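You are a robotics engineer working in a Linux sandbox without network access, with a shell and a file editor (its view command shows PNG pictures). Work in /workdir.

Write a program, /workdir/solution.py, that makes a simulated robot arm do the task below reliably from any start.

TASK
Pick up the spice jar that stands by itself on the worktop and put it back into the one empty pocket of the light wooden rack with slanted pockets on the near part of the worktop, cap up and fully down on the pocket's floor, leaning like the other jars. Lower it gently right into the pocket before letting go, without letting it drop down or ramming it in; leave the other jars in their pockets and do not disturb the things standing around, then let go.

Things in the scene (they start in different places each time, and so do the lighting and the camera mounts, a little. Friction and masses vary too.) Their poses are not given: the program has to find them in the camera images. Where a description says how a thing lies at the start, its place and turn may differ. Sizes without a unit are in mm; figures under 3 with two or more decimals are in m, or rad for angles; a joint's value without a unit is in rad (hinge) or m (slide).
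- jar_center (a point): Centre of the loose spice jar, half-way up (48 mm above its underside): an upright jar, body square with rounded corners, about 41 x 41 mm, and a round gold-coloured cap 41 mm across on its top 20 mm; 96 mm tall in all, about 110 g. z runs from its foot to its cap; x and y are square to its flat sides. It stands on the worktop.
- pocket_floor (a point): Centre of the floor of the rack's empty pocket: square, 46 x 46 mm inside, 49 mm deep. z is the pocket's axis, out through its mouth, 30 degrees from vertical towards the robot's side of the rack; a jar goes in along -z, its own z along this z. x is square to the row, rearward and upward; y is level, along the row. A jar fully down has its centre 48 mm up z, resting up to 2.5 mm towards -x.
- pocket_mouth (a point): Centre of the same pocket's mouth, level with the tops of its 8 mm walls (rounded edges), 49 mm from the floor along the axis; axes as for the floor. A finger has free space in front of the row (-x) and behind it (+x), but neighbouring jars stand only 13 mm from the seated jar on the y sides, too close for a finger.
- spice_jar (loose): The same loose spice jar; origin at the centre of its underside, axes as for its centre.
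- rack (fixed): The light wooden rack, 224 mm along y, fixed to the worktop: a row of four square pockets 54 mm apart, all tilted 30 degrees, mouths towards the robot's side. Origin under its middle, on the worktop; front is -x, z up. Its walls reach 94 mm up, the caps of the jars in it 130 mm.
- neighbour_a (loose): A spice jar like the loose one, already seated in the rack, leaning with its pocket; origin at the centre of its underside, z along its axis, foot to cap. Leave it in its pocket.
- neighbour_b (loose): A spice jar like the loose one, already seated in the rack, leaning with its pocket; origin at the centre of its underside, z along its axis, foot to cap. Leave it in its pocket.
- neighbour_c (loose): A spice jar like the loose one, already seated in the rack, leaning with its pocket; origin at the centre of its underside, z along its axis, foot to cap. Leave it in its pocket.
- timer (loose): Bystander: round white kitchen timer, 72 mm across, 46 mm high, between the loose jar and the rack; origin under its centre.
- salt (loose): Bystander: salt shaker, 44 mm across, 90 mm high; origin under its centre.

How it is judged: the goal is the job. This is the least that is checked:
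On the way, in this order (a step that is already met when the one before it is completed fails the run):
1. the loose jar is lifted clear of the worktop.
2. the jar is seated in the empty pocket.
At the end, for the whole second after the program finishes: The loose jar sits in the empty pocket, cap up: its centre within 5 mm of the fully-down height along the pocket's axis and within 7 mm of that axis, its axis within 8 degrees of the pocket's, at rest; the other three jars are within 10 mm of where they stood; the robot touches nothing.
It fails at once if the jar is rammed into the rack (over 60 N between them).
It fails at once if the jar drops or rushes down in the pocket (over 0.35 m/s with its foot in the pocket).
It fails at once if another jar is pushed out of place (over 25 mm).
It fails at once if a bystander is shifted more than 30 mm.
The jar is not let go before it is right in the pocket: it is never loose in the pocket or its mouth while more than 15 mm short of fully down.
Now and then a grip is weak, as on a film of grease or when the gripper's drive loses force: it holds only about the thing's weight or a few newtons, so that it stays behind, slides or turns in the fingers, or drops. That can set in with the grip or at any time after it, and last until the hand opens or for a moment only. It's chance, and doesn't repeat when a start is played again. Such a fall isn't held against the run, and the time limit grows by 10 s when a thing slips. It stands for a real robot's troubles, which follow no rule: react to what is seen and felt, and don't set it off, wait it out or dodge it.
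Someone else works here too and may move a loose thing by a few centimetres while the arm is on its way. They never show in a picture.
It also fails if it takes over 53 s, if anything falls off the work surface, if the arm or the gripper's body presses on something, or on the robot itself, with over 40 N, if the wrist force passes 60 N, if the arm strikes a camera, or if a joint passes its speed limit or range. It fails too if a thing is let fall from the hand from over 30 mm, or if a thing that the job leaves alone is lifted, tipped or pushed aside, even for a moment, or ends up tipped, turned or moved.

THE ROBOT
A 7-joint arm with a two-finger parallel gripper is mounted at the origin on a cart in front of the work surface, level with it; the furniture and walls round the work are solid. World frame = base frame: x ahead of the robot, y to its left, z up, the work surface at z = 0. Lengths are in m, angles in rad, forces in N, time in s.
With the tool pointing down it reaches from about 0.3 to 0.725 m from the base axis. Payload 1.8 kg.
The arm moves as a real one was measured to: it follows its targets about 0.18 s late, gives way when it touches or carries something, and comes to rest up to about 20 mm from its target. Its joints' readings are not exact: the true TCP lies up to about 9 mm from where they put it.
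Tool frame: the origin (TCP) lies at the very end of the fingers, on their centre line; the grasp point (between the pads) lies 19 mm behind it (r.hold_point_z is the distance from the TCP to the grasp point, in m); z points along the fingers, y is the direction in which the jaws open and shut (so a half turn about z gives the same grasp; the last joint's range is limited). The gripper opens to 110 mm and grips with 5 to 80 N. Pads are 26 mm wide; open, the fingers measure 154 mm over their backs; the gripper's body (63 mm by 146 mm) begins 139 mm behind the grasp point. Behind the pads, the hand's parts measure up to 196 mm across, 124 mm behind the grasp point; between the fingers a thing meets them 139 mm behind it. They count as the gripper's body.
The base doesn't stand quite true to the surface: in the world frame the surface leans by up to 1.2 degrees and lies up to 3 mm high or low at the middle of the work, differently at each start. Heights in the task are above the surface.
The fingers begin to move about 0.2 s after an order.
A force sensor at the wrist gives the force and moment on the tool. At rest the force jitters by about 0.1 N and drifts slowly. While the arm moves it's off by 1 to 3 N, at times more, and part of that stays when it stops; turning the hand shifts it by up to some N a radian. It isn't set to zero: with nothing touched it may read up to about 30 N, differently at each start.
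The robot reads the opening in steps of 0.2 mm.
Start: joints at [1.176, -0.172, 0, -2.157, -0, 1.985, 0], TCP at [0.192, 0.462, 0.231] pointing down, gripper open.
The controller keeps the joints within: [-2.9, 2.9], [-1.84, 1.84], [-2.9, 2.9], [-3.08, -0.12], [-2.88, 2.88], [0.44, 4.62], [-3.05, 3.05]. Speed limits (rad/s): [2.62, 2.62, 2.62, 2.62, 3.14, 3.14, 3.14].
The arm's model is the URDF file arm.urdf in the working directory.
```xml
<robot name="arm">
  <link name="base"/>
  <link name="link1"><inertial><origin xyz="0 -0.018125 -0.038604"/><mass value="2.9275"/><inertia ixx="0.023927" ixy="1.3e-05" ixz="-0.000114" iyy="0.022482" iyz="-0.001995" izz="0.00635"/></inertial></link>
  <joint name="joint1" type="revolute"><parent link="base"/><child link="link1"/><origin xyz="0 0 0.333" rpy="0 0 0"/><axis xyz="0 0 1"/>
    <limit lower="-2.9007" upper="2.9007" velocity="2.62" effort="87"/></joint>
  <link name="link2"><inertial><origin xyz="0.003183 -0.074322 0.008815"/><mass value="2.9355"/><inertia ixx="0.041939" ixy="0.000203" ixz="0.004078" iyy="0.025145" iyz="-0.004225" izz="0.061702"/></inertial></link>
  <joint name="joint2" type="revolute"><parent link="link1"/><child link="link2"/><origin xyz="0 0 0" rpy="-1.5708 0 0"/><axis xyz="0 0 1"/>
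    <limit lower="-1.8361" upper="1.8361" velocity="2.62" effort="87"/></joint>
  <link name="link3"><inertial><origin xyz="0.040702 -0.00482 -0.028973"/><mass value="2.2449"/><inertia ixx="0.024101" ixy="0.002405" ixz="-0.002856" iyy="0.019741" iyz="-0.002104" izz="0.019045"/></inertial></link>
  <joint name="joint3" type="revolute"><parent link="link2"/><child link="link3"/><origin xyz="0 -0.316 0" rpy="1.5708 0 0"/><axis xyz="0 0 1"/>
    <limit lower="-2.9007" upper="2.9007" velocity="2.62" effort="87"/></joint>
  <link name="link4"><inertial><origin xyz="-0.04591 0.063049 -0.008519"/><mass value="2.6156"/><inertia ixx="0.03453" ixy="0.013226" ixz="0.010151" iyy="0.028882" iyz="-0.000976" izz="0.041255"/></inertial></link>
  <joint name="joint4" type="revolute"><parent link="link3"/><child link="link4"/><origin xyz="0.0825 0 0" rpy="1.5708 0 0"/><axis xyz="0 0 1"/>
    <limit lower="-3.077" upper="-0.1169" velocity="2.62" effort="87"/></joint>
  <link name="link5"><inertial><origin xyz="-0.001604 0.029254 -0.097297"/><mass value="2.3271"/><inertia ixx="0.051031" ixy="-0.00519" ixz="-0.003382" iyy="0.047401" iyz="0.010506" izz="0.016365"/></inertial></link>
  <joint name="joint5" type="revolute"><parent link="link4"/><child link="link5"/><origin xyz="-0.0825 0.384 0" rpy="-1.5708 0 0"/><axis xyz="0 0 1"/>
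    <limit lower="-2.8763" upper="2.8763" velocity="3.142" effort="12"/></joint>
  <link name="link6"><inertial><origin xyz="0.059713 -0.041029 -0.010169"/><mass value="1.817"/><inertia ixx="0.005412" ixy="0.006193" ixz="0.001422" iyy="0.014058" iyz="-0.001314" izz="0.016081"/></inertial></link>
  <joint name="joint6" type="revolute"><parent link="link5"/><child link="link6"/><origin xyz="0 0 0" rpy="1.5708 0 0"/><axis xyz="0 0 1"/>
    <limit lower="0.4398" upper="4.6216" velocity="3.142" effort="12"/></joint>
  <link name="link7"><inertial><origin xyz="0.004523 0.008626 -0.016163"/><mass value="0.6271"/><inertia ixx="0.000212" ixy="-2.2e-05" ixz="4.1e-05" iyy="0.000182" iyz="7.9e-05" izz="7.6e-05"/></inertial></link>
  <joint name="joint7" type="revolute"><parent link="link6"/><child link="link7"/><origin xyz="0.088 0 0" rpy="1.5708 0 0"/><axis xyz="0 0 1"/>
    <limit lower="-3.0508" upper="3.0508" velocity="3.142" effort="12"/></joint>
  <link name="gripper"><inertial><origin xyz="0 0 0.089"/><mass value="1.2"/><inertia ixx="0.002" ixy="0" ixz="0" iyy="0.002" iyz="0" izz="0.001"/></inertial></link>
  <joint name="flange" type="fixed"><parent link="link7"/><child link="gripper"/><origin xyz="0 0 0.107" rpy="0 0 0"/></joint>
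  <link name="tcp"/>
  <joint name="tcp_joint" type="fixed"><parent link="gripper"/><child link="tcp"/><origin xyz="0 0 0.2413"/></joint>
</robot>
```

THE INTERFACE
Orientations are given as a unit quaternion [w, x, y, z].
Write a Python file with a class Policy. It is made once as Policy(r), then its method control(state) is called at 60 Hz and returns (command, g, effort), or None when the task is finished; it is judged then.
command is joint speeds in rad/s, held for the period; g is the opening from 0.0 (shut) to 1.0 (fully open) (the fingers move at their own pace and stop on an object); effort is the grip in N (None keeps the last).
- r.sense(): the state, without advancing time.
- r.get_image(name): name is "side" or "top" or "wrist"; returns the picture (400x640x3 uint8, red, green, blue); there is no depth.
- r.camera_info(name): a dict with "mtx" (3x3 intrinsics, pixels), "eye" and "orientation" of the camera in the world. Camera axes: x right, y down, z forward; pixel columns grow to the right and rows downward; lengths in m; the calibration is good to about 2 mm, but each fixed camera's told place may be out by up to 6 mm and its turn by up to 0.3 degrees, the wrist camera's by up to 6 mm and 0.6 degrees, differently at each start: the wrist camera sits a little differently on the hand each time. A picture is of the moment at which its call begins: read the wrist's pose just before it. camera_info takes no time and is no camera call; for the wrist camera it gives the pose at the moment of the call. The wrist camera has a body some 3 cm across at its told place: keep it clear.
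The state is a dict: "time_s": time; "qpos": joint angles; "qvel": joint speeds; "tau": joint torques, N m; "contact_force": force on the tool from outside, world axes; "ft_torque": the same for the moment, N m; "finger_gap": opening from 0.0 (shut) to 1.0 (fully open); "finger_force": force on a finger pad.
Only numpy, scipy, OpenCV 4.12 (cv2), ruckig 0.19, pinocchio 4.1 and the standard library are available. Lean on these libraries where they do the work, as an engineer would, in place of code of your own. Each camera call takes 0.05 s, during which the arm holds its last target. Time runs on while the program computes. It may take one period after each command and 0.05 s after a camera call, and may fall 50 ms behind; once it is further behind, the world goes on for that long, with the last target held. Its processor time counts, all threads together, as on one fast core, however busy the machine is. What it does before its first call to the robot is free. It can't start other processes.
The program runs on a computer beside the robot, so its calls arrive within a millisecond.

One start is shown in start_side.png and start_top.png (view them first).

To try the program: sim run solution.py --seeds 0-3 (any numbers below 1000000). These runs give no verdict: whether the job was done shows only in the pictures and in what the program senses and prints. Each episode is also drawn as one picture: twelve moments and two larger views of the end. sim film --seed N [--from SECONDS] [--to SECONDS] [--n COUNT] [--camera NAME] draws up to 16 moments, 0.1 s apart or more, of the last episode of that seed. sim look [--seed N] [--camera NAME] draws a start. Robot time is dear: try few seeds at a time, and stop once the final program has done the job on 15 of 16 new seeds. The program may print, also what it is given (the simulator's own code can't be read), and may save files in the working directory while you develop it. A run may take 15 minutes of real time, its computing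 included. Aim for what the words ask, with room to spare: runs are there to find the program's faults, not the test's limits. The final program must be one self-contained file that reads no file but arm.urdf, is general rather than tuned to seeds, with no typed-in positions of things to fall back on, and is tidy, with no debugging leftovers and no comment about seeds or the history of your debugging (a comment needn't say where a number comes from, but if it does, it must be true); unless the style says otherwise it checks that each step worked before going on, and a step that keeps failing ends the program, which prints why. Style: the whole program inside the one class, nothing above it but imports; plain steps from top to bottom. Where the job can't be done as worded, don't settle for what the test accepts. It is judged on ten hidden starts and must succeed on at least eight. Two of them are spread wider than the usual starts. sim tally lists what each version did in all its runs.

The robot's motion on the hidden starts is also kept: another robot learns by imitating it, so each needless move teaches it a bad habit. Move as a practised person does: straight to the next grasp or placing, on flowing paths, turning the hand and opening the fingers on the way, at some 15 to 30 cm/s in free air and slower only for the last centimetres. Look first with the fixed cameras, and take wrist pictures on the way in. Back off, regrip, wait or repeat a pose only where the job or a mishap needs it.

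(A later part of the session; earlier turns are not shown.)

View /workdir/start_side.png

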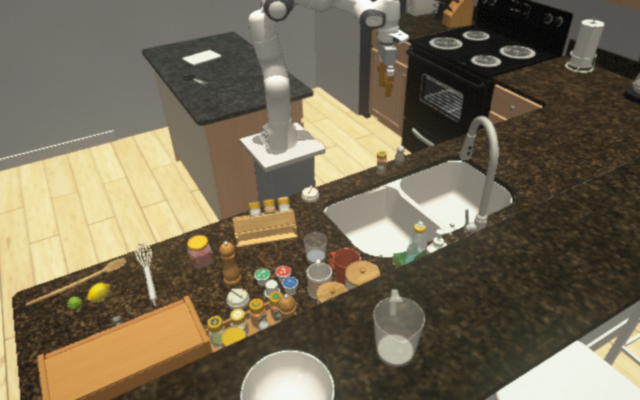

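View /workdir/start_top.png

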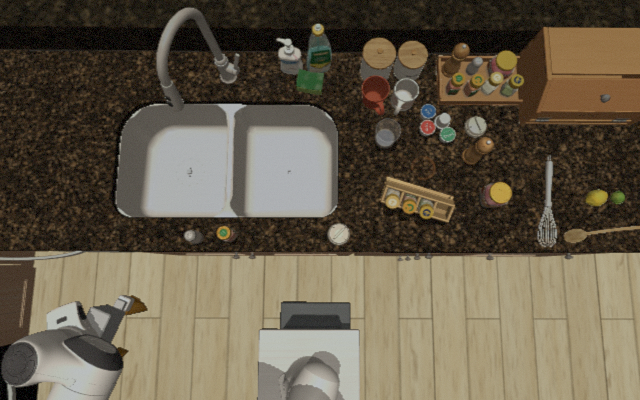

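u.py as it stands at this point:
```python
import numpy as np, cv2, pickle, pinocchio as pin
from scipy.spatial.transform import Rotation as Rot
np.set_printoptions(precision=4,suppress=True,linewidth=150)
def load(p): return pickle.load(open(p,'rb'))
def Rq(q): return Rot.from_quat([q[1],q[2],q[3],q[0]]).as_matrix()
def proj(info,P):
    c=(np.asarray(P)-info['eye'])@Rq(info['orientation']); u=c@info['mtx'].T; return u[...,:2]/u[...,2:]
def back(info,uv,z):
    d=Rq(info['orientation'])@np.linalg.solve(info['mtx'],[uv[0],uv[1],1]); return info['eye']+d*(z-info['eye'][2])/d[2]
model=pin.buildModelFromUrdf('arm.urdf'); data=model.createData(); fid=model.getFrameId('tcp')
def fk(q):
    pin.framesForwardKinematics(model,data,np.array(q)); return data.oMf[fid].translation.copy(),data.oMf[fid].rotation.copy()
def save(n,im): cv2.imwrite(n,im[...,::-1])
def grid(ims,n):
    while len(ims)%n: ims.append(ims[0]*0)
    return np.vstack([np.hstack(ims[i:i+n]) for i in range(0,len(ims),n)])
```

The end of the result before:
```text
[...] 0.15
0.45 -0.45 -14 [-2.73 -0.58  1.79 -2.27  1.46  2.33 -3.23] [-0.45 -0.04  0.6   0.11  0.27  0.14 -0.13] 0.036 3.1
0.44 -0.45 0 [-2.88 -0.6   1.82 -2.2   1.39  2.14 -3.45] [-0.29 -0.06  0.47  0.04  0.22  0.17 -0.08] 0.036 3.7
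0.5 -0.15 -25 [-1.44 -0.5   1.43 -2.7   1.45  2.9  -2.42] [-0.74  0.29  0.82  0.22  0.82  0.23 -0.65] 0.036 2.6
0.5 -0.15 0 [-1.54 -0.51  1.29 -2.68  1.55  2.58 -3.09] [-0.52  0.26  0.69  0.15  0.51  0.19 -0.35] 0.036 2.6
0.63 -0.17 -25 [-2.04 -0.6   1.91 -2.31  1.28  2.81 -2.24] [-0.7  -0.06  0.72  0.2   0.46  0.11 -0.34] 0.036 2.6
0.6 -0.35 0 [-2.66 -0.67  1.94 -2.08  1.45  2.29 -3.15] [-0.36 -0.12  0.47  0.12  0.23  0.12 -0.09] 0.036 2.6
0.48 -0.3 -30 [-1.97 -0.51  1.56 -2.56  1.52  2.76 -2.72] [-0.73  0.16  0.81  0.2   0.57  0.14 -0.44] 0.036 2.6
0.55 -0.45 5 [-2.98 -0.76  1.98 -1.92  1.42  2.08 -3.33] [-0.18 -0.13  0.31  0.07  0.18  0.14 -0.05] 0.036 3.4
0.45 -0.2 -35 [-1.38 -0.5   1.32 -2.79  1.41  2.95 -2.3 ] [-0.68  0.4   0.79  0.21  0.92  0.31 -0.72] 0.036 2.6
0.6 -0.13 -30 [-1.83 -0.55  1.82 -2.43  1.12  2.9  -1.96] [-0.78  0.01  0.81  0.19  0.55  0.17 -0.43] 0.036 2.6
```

```bash
cd /workdir; cat > plant.py <<'E'
from u import *
import collections
gid=model.getFrameId('gripper')
class Plant:
    def __init__(s,seed=0):
        rg=np.random.default_rng(seed)
        s.q=np.array([1.176,-.172,0,-2.157,0,1.985,0]); s.v=np.zeros(7); s.c=s.q.copy(); s.h=collections.deque([s.c.copy()]*48,48); s.t=0
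        s.f=np.array([.65,.9,.93,.77,.88,.75,.34])*rg.uniform(.8,1.2,7); s.b=rg.normal(size=7)*[.1,.4,.1,.3,.05,.05,0]; s.d=model.createData()
    def step(s,u):
        J=pin.computeFrameJacobian(model,s.d,s.q,gid,pin.LOCAL_WORLD_ALIGNED)
        K=np.diag([40,30,50,25,35,25,10.])+J.T@np.diag([400]*3+[15]*3)@J; D=np.diag([4,6,5,5,3,2,1.])+J.T@np.diag([37]*3+[2]*3)@J
        M=pin.crba(model,s.d,s.q); M=np.triu(M)+np.triu(M,1).T+np.diag([.15,.1,.1,.12,.06,.04,.035]); h=1/480; Mi=np.linalg.inv(M+h*D)
        for k in range(8):
            s.c=s.c+u*h; s.h.append(s.c.copy())
            v=s.v+h*Mi@(K@(s.h[0]-s.q)-D@s.v+s.b); p=np.zeros(7)
            for it in range(3):
                for j in range(7):
                    n=np.clip(p[j]-v[j]/Mi[j,j],-s.f[j]*h,s.f[j]*h); v+=Mi[:,j]*(n-p[j]); p[j]=n
            s.v=v; s.q=s.q+h*v
        s.t+=1/60
if __name__=='__main__':
    log,pics=load('d/p1_114.pkl'); P=Plant(); P.b*=0; P.f=np.array([.65,.9,.93,.77,.88,.75,.34]); P.q=log[0][0]['qpos'].copy();P.c=P.q.copy(); P.t=.15; E=[]
    for st,c in log[1:]:
        while P.t<st['time_s']-.005: P.step(np.zeros(7))
        E.append(P.q-st['qpos']); P.step((c-P.c)*60)
    print(np.std(E,0),np.mean(E,0))
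E
python3 plant.py
python3 -c "
from u import *
o=[]
for f in('114','98'):
    log,pics=load(f'd/p1_{f}.pkl')
    for k in (2,3,6): o.append(cv2.resize((255*(pics[k][3][215:,:]/255)**.6).astype('u1'),None,fx=2.5,fy=2.5,interpolation=cv2.INTER_CUBIC)[::1])
save('m.png',grid(o[:3]+o[5:],1))
"
```

View /workdir/m.png

```text
[0.0046 0.0049 0.005  0.0058 0.005  0.0064 0.0063] [-0.0023 -0.0088  0.0042  0.0004  0.0017 -0.0033 -0.0044]
```

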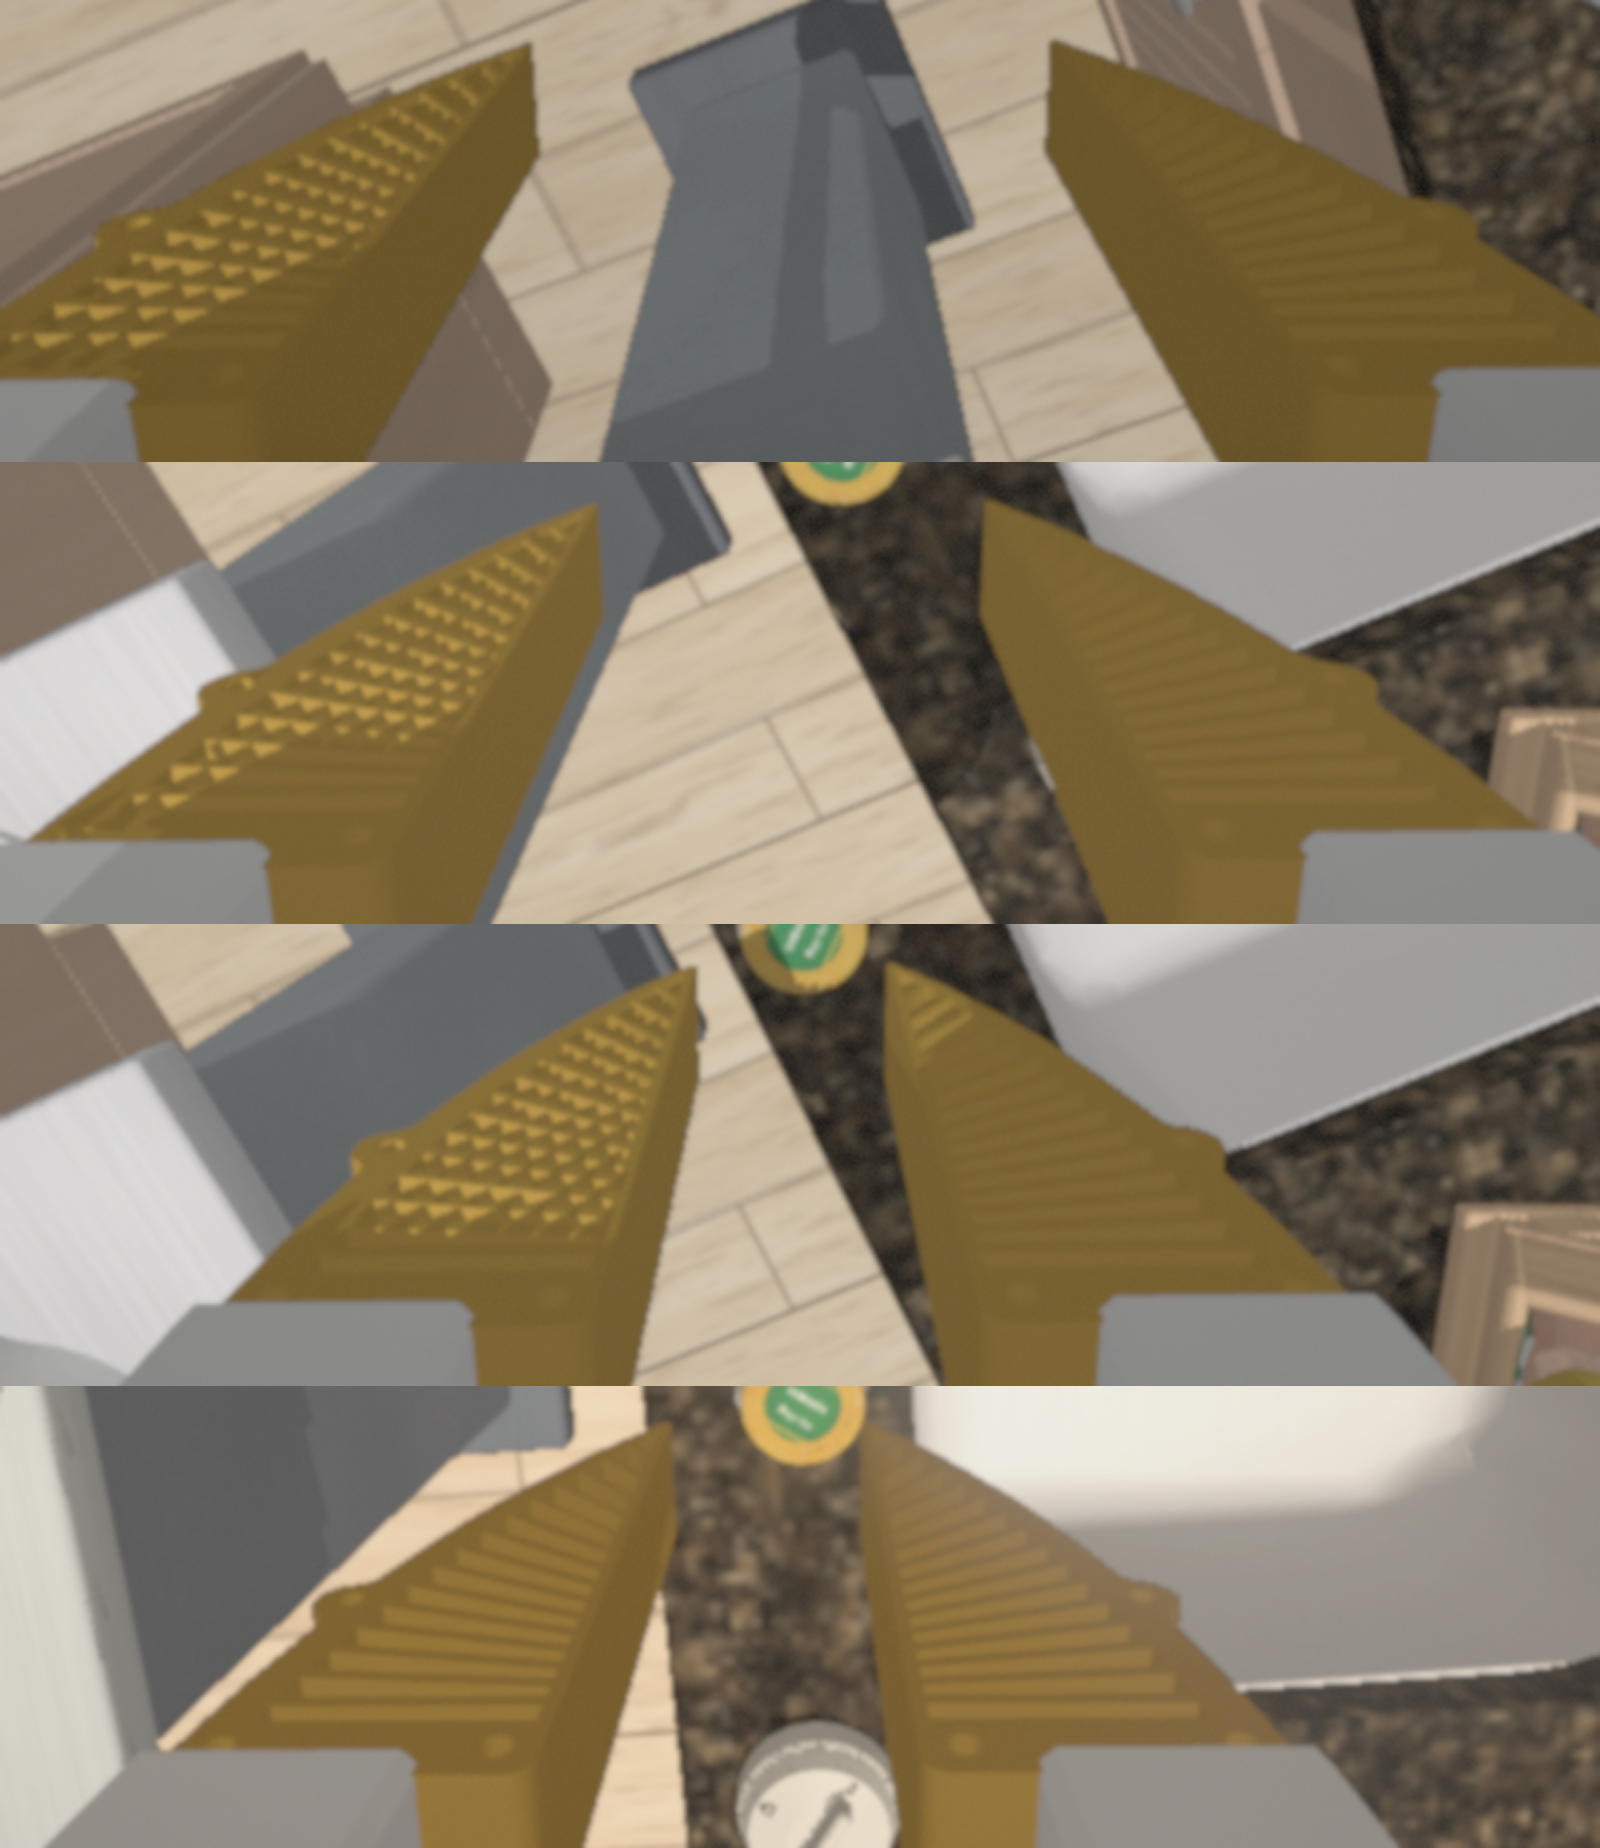

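```bash
cd /workdir; cat > cal.py <<'E'
from u import *
from types import SimpleNamespace as NS
import itertools
def mkview(info,im,st=None):
    v=NS(rgb=im.astype(np.float32),K=info['mtx'],R=Rq(info['orientation']),eye=info['eye'].copy())
    if st is not None: v.p,v.Rt=fk(st['qpos']); v.gap=st['finger_gap']*.11
    return v
def P(v,X):
    u=(X-v.eye)@v.R@v.K.T; return u[...,:2]/u[...,2:]
def match(v,parts,blocks,reach,draw=None):
    # parts: (verts, colour weights, hides)
    hulls=[cv2.convexHull(P(v,p[0]).astype('f4'),returnPoints=False)[:,0] for p in parts]
    out=[]
    for k,(X,col,others) in enumerate(parts):
        if col is None: continue
        uv=P(v,X); a=hulls[k]; b=np.roll(a,-1); L=np.linalg.norm(uv[b]-uv[a],axis=1); cum=np.r_[0,np.cumsum(L)]
        s=np.arange(1,cum[-1],4.); e=np.searchsorted(cum,s)-1; t=((s-cum[e])/L[e])[:,None]
        a,b=a[e],b[e]; pt=uv[a]*(1-t)+uv[b]*t; d=(uv[b]-uv[a])/L[e,None]; n=np.c_[d[:,1],-d[:,0]]
        m=np.zeros((400,640),'u1')
        for j in others: cv2.fillConvexPoly(m,P(v,parts[j][0])[hulls[j]].round().astype('i4'),1)
        for B in blocks:
            h=cv2.convexHull(P(v,B).round().astype('i4')); cv2.fillConvexPoly(m,h,1); cv2.polylines(m,[h],True,1,7)
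        ok=(pt>reach+2).all(1)&(pt<[638-reach,398-reach]).all(1)
        for o in (0,2.5):
            i=np.clip((pt+o*n).round().astype(int),0,[639,399]); ok&=m[i[:,1],i[:,0]]==0
        if not ok.any(): continue
        a,b,t,pt,n=a[ok],b[ok],t[ok],pt[ok],n[ok]
        o=np.arange(-reach-1.5,reach+1.6,.5); g=(pt[:,None]+o[:,None]*n[:,None]).astype('f4')
        f=cv2.remap(v.rgb,g[...,0],g[...,1],cv2.INTER_LINEAR)@np.array(col,'f4'); df=f[:,:-4]-f[:,4:]
        i=df[:,1:-1].argmax(1)+1; r=np.arange(len(i)); l,c,h=df[r,i-1],df[r,i],df[r,i+1]
        off=o[i+2]+.25*(h-l)/np.maximum(2*c-l-h,1e-3); ok=(c>8)&(c>=l)&(c>=h)
        out.append((k,a[ok],b[ok],t[ok],(pt+off[:,None]*n)[ok],n[ok]))
        if draw is not None:
            for p,q,w in zip(pt,pt+off[:,None]*n,ok):
                cv2.circle(draw,tuple(((p+.5)*3-.5).round().astype(int).tolist()),1,(255,0,0),-1)
                if w: cv2.circle(draw,tuple(((q+.5)*3-.5).round().astype(int).tolist()),1,(0,255,255),-1)
    return out
def resid(v,parts,M):
    return np.concatenate([np.sum((P(v,parts[k][0][a])*(1-t)+P(v,parts[k][0][b])*t-q)*n,1) for k,a,b,t,q,n in M]+[np.zeros(0)])
def gn(f,x,x0,sig,its=4):
    r=f(x); J=np.stack([(f(x+1e-5*e)-r)/1e-5 for e in np.eye(len(x))],1); dx=np.zeros(len(x))
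    for i in range(its):
        e=r+J@dx; s=max(.5,1.0*np.median(abs(e))); w=1/(1+(e/s/1.5)**2)/4
        H=J.T@(w[:,None]*J)+np.diag(1/sig**2); dx=-np.linalg.solve(H,J.T@(w*r)+(x-x0)/sig**2)
    return x+dx,np.sqrt(np.diag(np.linalg.inv(H))),np.median(abs(e))
def fingers(gap,s):
    t0,t1,t2,t3,w0,w1=s
    prof=[(w0,0,0),(w0,t0,0),(w0+(w1-w0)*.25,t1,-.02),(w0+(w1-w0)*.5,t2,-.04),(w1,t3,-.08),(w1,0,-.08)]
    return [np.array([(sx*w,sy*(gap/2+t),z) for w,t,z in prof for sx in(1,-1)]) for sy in(1,-1)]
if __name__=='__main__':
    V=[]
    for k in range(12):
        d=load(f'd/s{k}.pkl'); V.append((k,mkview(d['wrist_info'],d['wrist'],d['state'])))
    for k,f in((0,'114'),(2,'98')):
        log,pics=load(f'd/p1_{f}.pkl')
        for j in(3,): V.append((k,mkview(pics[j][2],pics[j][3],pics[j][1])))
    def parts(v,x,k):
        m=x[6+6*k:12+6*k]; c=(v.eye-v.p)@v.Rt
        return [(((F-c)@pin.exp3(m[3:]).T+c+m[:3])@v.Rt.T+v.p,(0,0,-1),[]) for F in fingers(v.gap,x[:6])]
    def blk(v): return [np.array([(a,b,c) for a in(-.03,.03) for b in(-.1,.1) for c in(-.075,-.12)])@v.Rt.T+v.p][:0]+[np.array([(.013,s*(v.gap/2+b),c) for b in(.003,.04) for c in(-.055,-.1)]+[(-.013,s*(v.gap/2-.003),-.075),(-.013,s*(v.gap/2-.003),-.1)])@v.Rt.T+v.p for s in(1,-1)]
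    x0=np.r_[.002,.009,.015,.025,.013,.013,np.zeros(72)]; sig=np.r_[[.01]*6,np.tile([.003]*3+[.005]*3,12)]; x=x0.copy()
    for reach in(18,12,8,5,3,3):
        M=[match(v,parts(v,x,k),blk(v),reach) for k,v in V]
        x,sd,e=gn(lambda x:np.concatenate([resid(v,parts(v,x,k),m) for (k,v),m in zip(V,M)]),x,x0,sig); print(e)
    print(x[:6]*1e3,sd[:12]*1e3); print((x[6:].reshape(-1,6)*1e3).round(1))
    o=[]
    for k,v in V[:2]+V[-1:]:
        im=cv2.resize(v.rgb,None,fx=3,fy=3).astype('u1'); match(v,parts(v,x,k),blk(v),3,im); o.append(im[650:])
    save('m.png',grid(o,1)); pickle.dump(x,open('d/fing.pkl','wb'))
E
python3 cal.py
```

View /workdir/m.png

```text
0.300117891603664
0.19713203219447523
0.18847500714927828
0.19088763455453278
0.1856497201625296
0.18687907291002748
[ 0.169  11.1639 20.767  35.1917 12.9387 13.2434] [0.1807 0.5539 0.6916 0.9201 0.1477 0.3306 0.9083 0.9228 1.1797 3.6743 4.341  2.9835]
[[-4.   1.3 -1.9  3.8 -2.6 -3.9]
 [-0.8 -0.2 -2.9  2.2 -1.  -0.6]
 [-3.2 -4.2 -1.4  3.4 -2.4 -3.2]
 [-4.9  0.3  0.  -1.8 -2.3  2.1]
 [ 3.   0.8  0.8 -1.1  1.2  2. ]
 [ 0.1 -0.4  3.2  2.8 -0.4 -5.6]
 [-1.3  1.2 -4.4  1.  -2.  -2.5]
 [-1.4 -1.6 -2.2  2.4 -1.4 -3. ]
 [-2.3 -2.2 -1.9 -0.4 -2.2  3.1]
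 [-0.9  1.8 -1.7 -0.6  0.5 -1.3]
 [-4.  -3.7  2.   4.4 -1.5 -1.2]
 [-5.   0.9  0.9 -3.7 -3.8 -0.2]]
```

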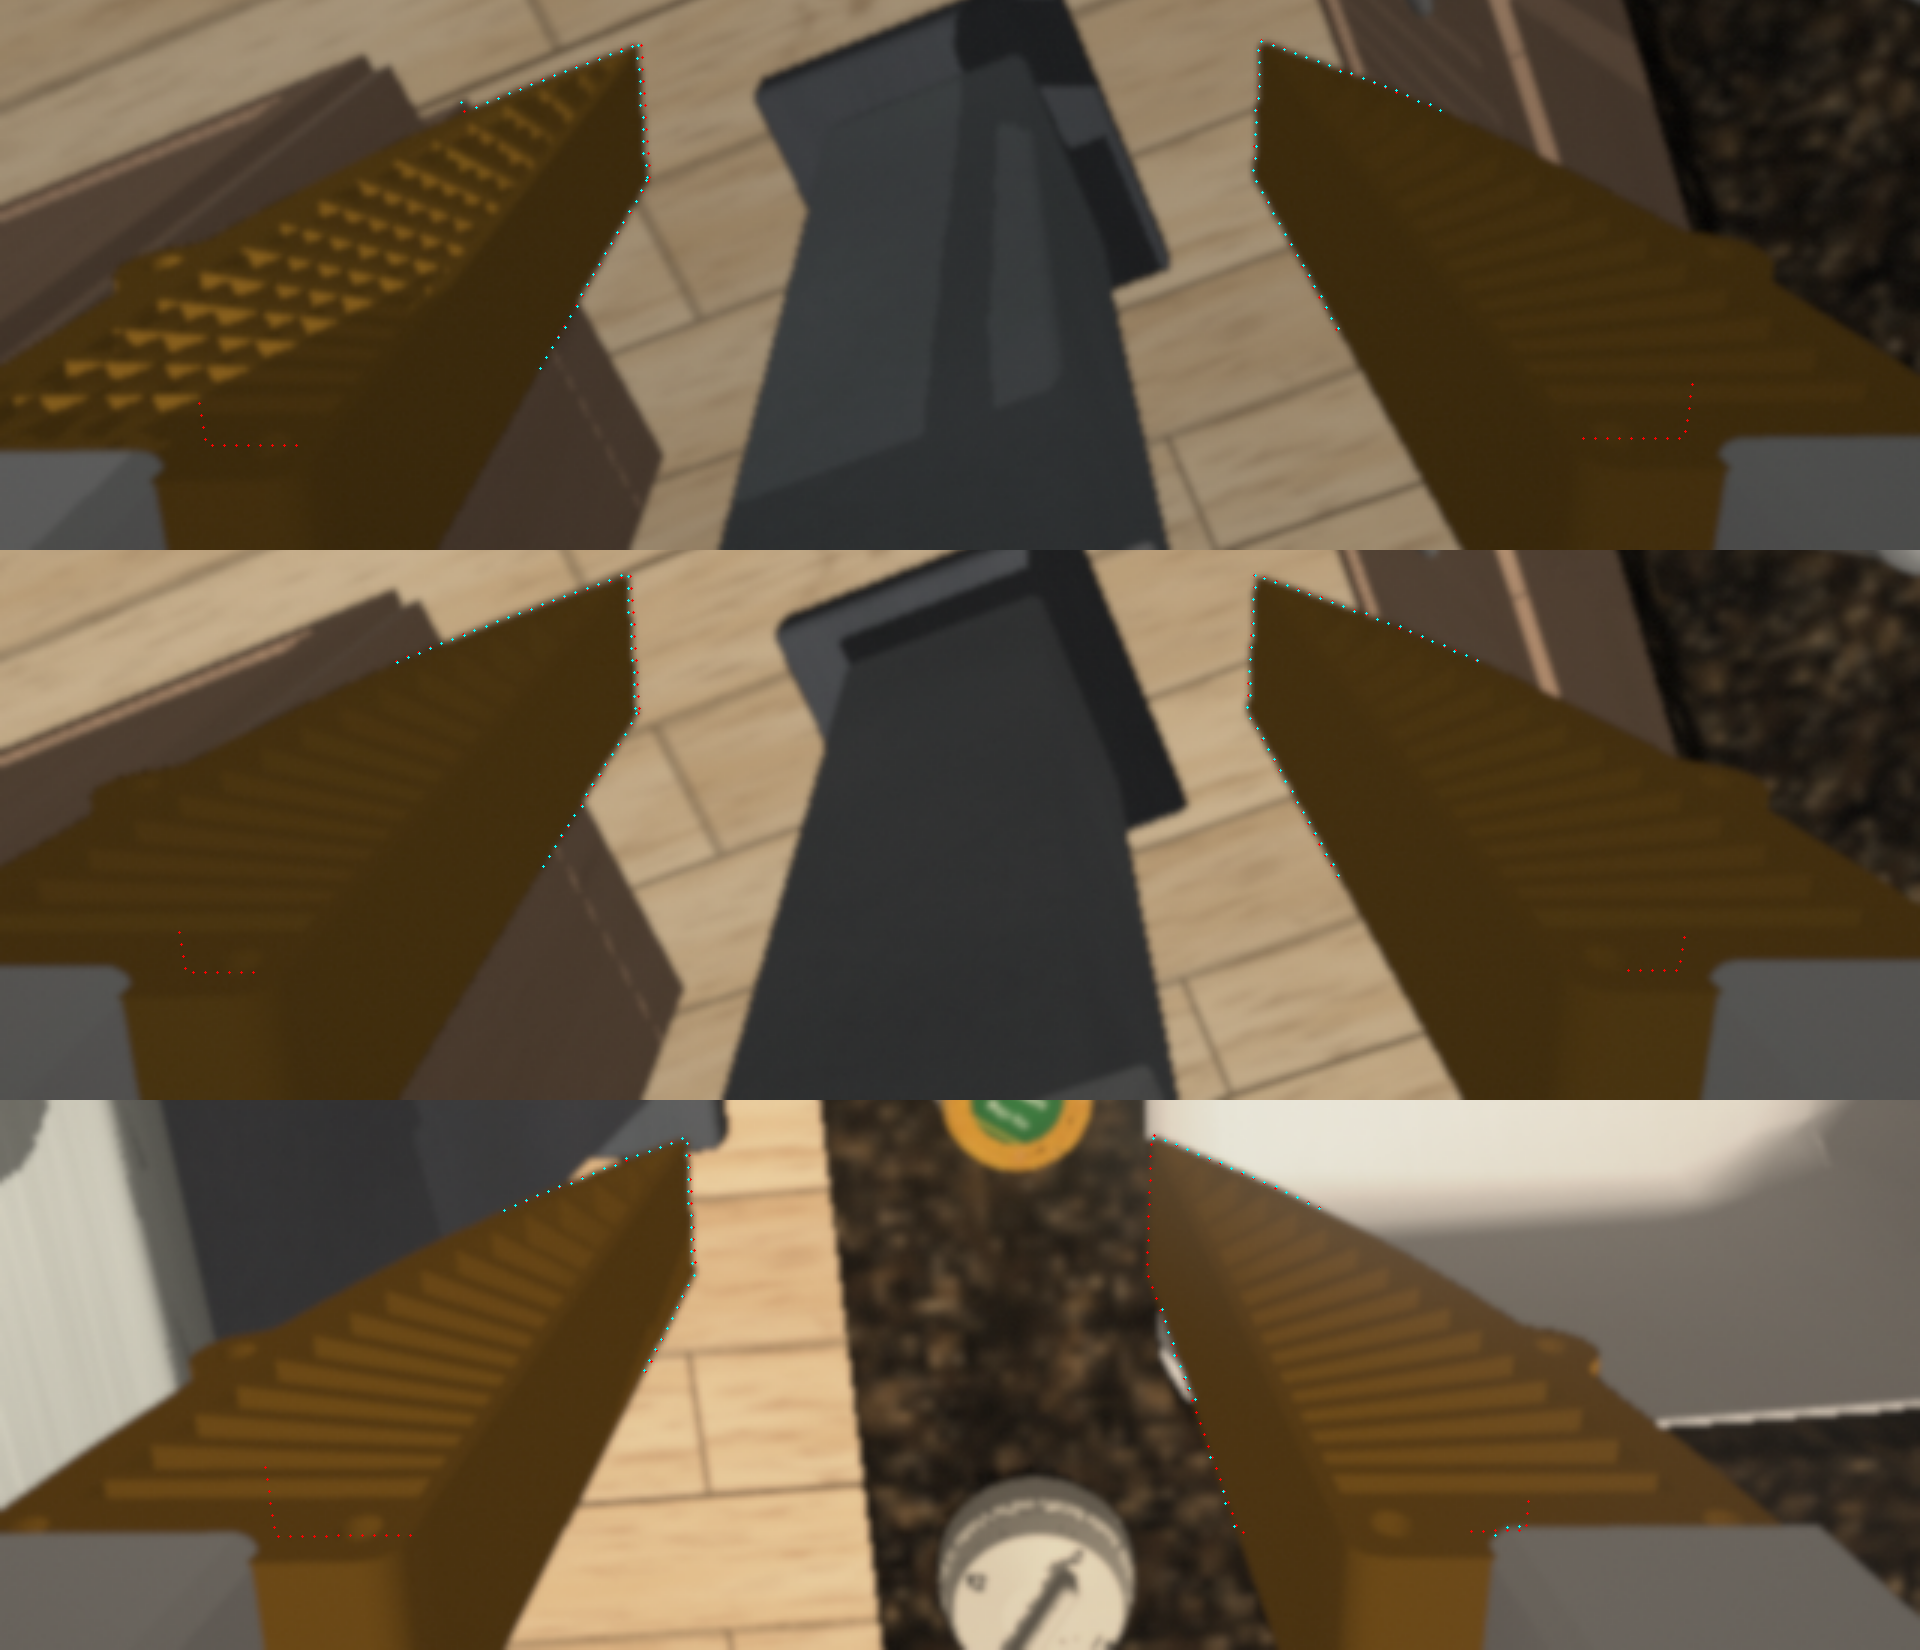

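```bash
cd /workdir; cat > cal2.py <<'E'
from cal import *
Ry=pin.exp3(np.array([0,-np.pi/6,0]))
def box(x,y,z): return np.array(list(itertools.product(x,y,z)))
def rbox(x,y,z,r):
    c=box((x[0]+r,x[1]-r),(y[0]+r,y[1]-r),(z[0]+r,z[1]-r)); sg=box((-1,1),(-1,1),(-1,1))
    return np.vstack([c+r*sg*d for d in [(1,0,0),(0,1,0),(0,0,1),(.707,.707,0),(.707,0,.707),(0,.707,.707)]])
ang=np.linspace(0,2*np.pi,32,endpoint=False)
def cyl(r,z): return np.vstack([np.c_[r*np.cos(ang),r*np.sin(ang),0*ang+k] for k in z])
WOOD=(1,0,-1); GOLD=(-.22,1,-1)
def rack(s,pose,occ,dy):
    h,xf,xr,t,xs,zs,r,cx,cr,ct,w,L=s
    T=lambda X:X@pin.exp3(pose[3:]).T+pose[:3]
    nb=len(occ); 
    parts=[(rbox((-w,w),(-L,L),(-.057,0),r)@Ry.T,WOOD),(rbox((xf,xr),(-L,L),(-h,t-h),.001),WOOD),(rbox((xs-.01,xs),(-L,L),(-h,zs-h),.001),WOOD)]
    parts+=[((cyl(cr,(ct,ct-.02))+[cx,(k-1.5)*.054+d,0])@Ry.T,GOLD) for k,d in zip(occ,dy)]
    parts+=[((rbox((-.021,.021),(-.021,.021),(0,.025),.006)+[cx,(k-1.5)*.054,0])@Ry.T,None) for k in occ]
    return [(T(X),c,[j for j in (range(9) if c==WOOD else range(3,6)) if j!=i]) for i,(X,c) in enumerate(parts)]
if __name__=='__main__':
    V=[]; fx=load('d/fing.pkl')
    for e,(k,f,occ,ini) in enumerate(((0,'114',(1,2,3),(.598,-.243,-25)),(2,'98',(0,1,3),(.583,-.23,-5.6)))):
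        log,pics=load(f'd/p1_{f}.pkl')
        for j in(7,8,9,10,11):
            v=mkview(pics[j][2],pics[j][3],pics[j][1]); m=fx[6+6*k:12+6*k]; A=v.Rt@pin.exp3(m[3:]).T@v.Rt.T
            v.R=A@v.R; v.eye=v.eye-A@v.Rt@m[:3]; V.append((e,occ,v,ini))
    def parts(i,x):
        e,occ,v,ini=V[i]; return rack(x[:12],x[12+9*e:18+9*e]+x[30+6*i:36+6*i],occ,x[18+9*e:21+9*e])
    blk=lambda v:[F@v.Rt.T+v.p for F in fingers(v.gap,[0,.011,.021,.035,.013,.013])]
    x0=np.r_[.0795,-.005,.066,.008,.06,.035,.003,-.0025,.0205,.047,.031,.112,np.zeros(18+60)]
    for e in(0,1): ini=V[5*e][3]; x0[12+9*e:18+9*e]=ini[0],ini[1],.08,0,0,np.radians(ini[2])
    sig=np.r_[.001,.01,.01,.003,.01,.01,.002,.002,.001,.001,.0005,.0001,np.tile([.02]*3+[.015,.015,.05]+[.002]*3,2),np.tile([.001]*3+[.003]*3,10)]; x=x0.copy()
    for reach in(22,18,14,12,8,6,5,4,3,3):
        M=[match(V[i][2],parts(i,x),blk(V[i][2]),reach) for i in range(10)]
        x,sd,e=gn(lambda x:np.concatenate([resid(V[i][2],parts(i,x),M[i]) for i in range(10)]),x,x0,sig); print(e)
    print(x[:12]*1e3,sd[:12]*1e3,sep='\n'); print((x[12:30].reshape(-1,9)*1e3).round(1));print((x[30:].reshape(-1,6)*1e3).round(1))
    o=[]
    for i in range(10):
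        v=V[i][2]; im=cv2.resize(v.rgb,None,fx=3,fy=3).astype('u1'); match(v,parts(i,x),blk(v),3,im); o.append(im[:1000,780:1200+120*(i%5==4)][:,-420:])
    save('m.png',grid(o,5))
E
python3 cal2.py
```

View /workdir/m.png

```text
1.7269206897063665
0.5102568030749015
0.3076146859920067
0.20670302172030308
0.2037146693096451
0.20421368612674332
0.19952821191757242
0.1996176399652731
0.19611637896275458
0.19795395474812144
[ 79.0494 -10.3375  74.6454  10.5784  68.9787  33.0972   2.7053  -2.7204  20.6772  46.6878  31.0369 112.0153]
[0.7062 0.5531 0.5832 1.5063 1.0128 1.9967 0.7967 0.3709 0.0637 0.5515 0.1911 0.0965]
[[ 603.1 -249.3   83.8   -2.    -2.6 -447.3   -0.5   -0.6   -0.5]
 [ 600.6 -247.5   81.9  -16.2    3.2  -75.7   -0.2   -0.3   -0.2]]
[[ 0.9  0.6 -0.3  0.5 -0.4 -0.6]
 [ 0.5  1.4 -0.9 -0.5 -0.4  0.6]
 [ 1.8  2.3 -0.4  0.5 -0.5  0.2]
 [-3.  -2.6 -0.   0.3  1.5  0.1]
 [-0.2 -1.8  1.6 -0.9 -0.3 -0.3]
 [-0.4 -0.1 -0.4 -0.4  0.6 -0.1]
 [-1.   0.9 -0.9 -0.9  0.9  0.6]
 [ 0.6  1.9  0.1  1.   0.2  0.4]
 [-0.9 -2.4 -0.1  0.2  0.7 -1.2]
 [ 1.8 -0.4  1.4 -0.6 -2.2  0.4]]
```

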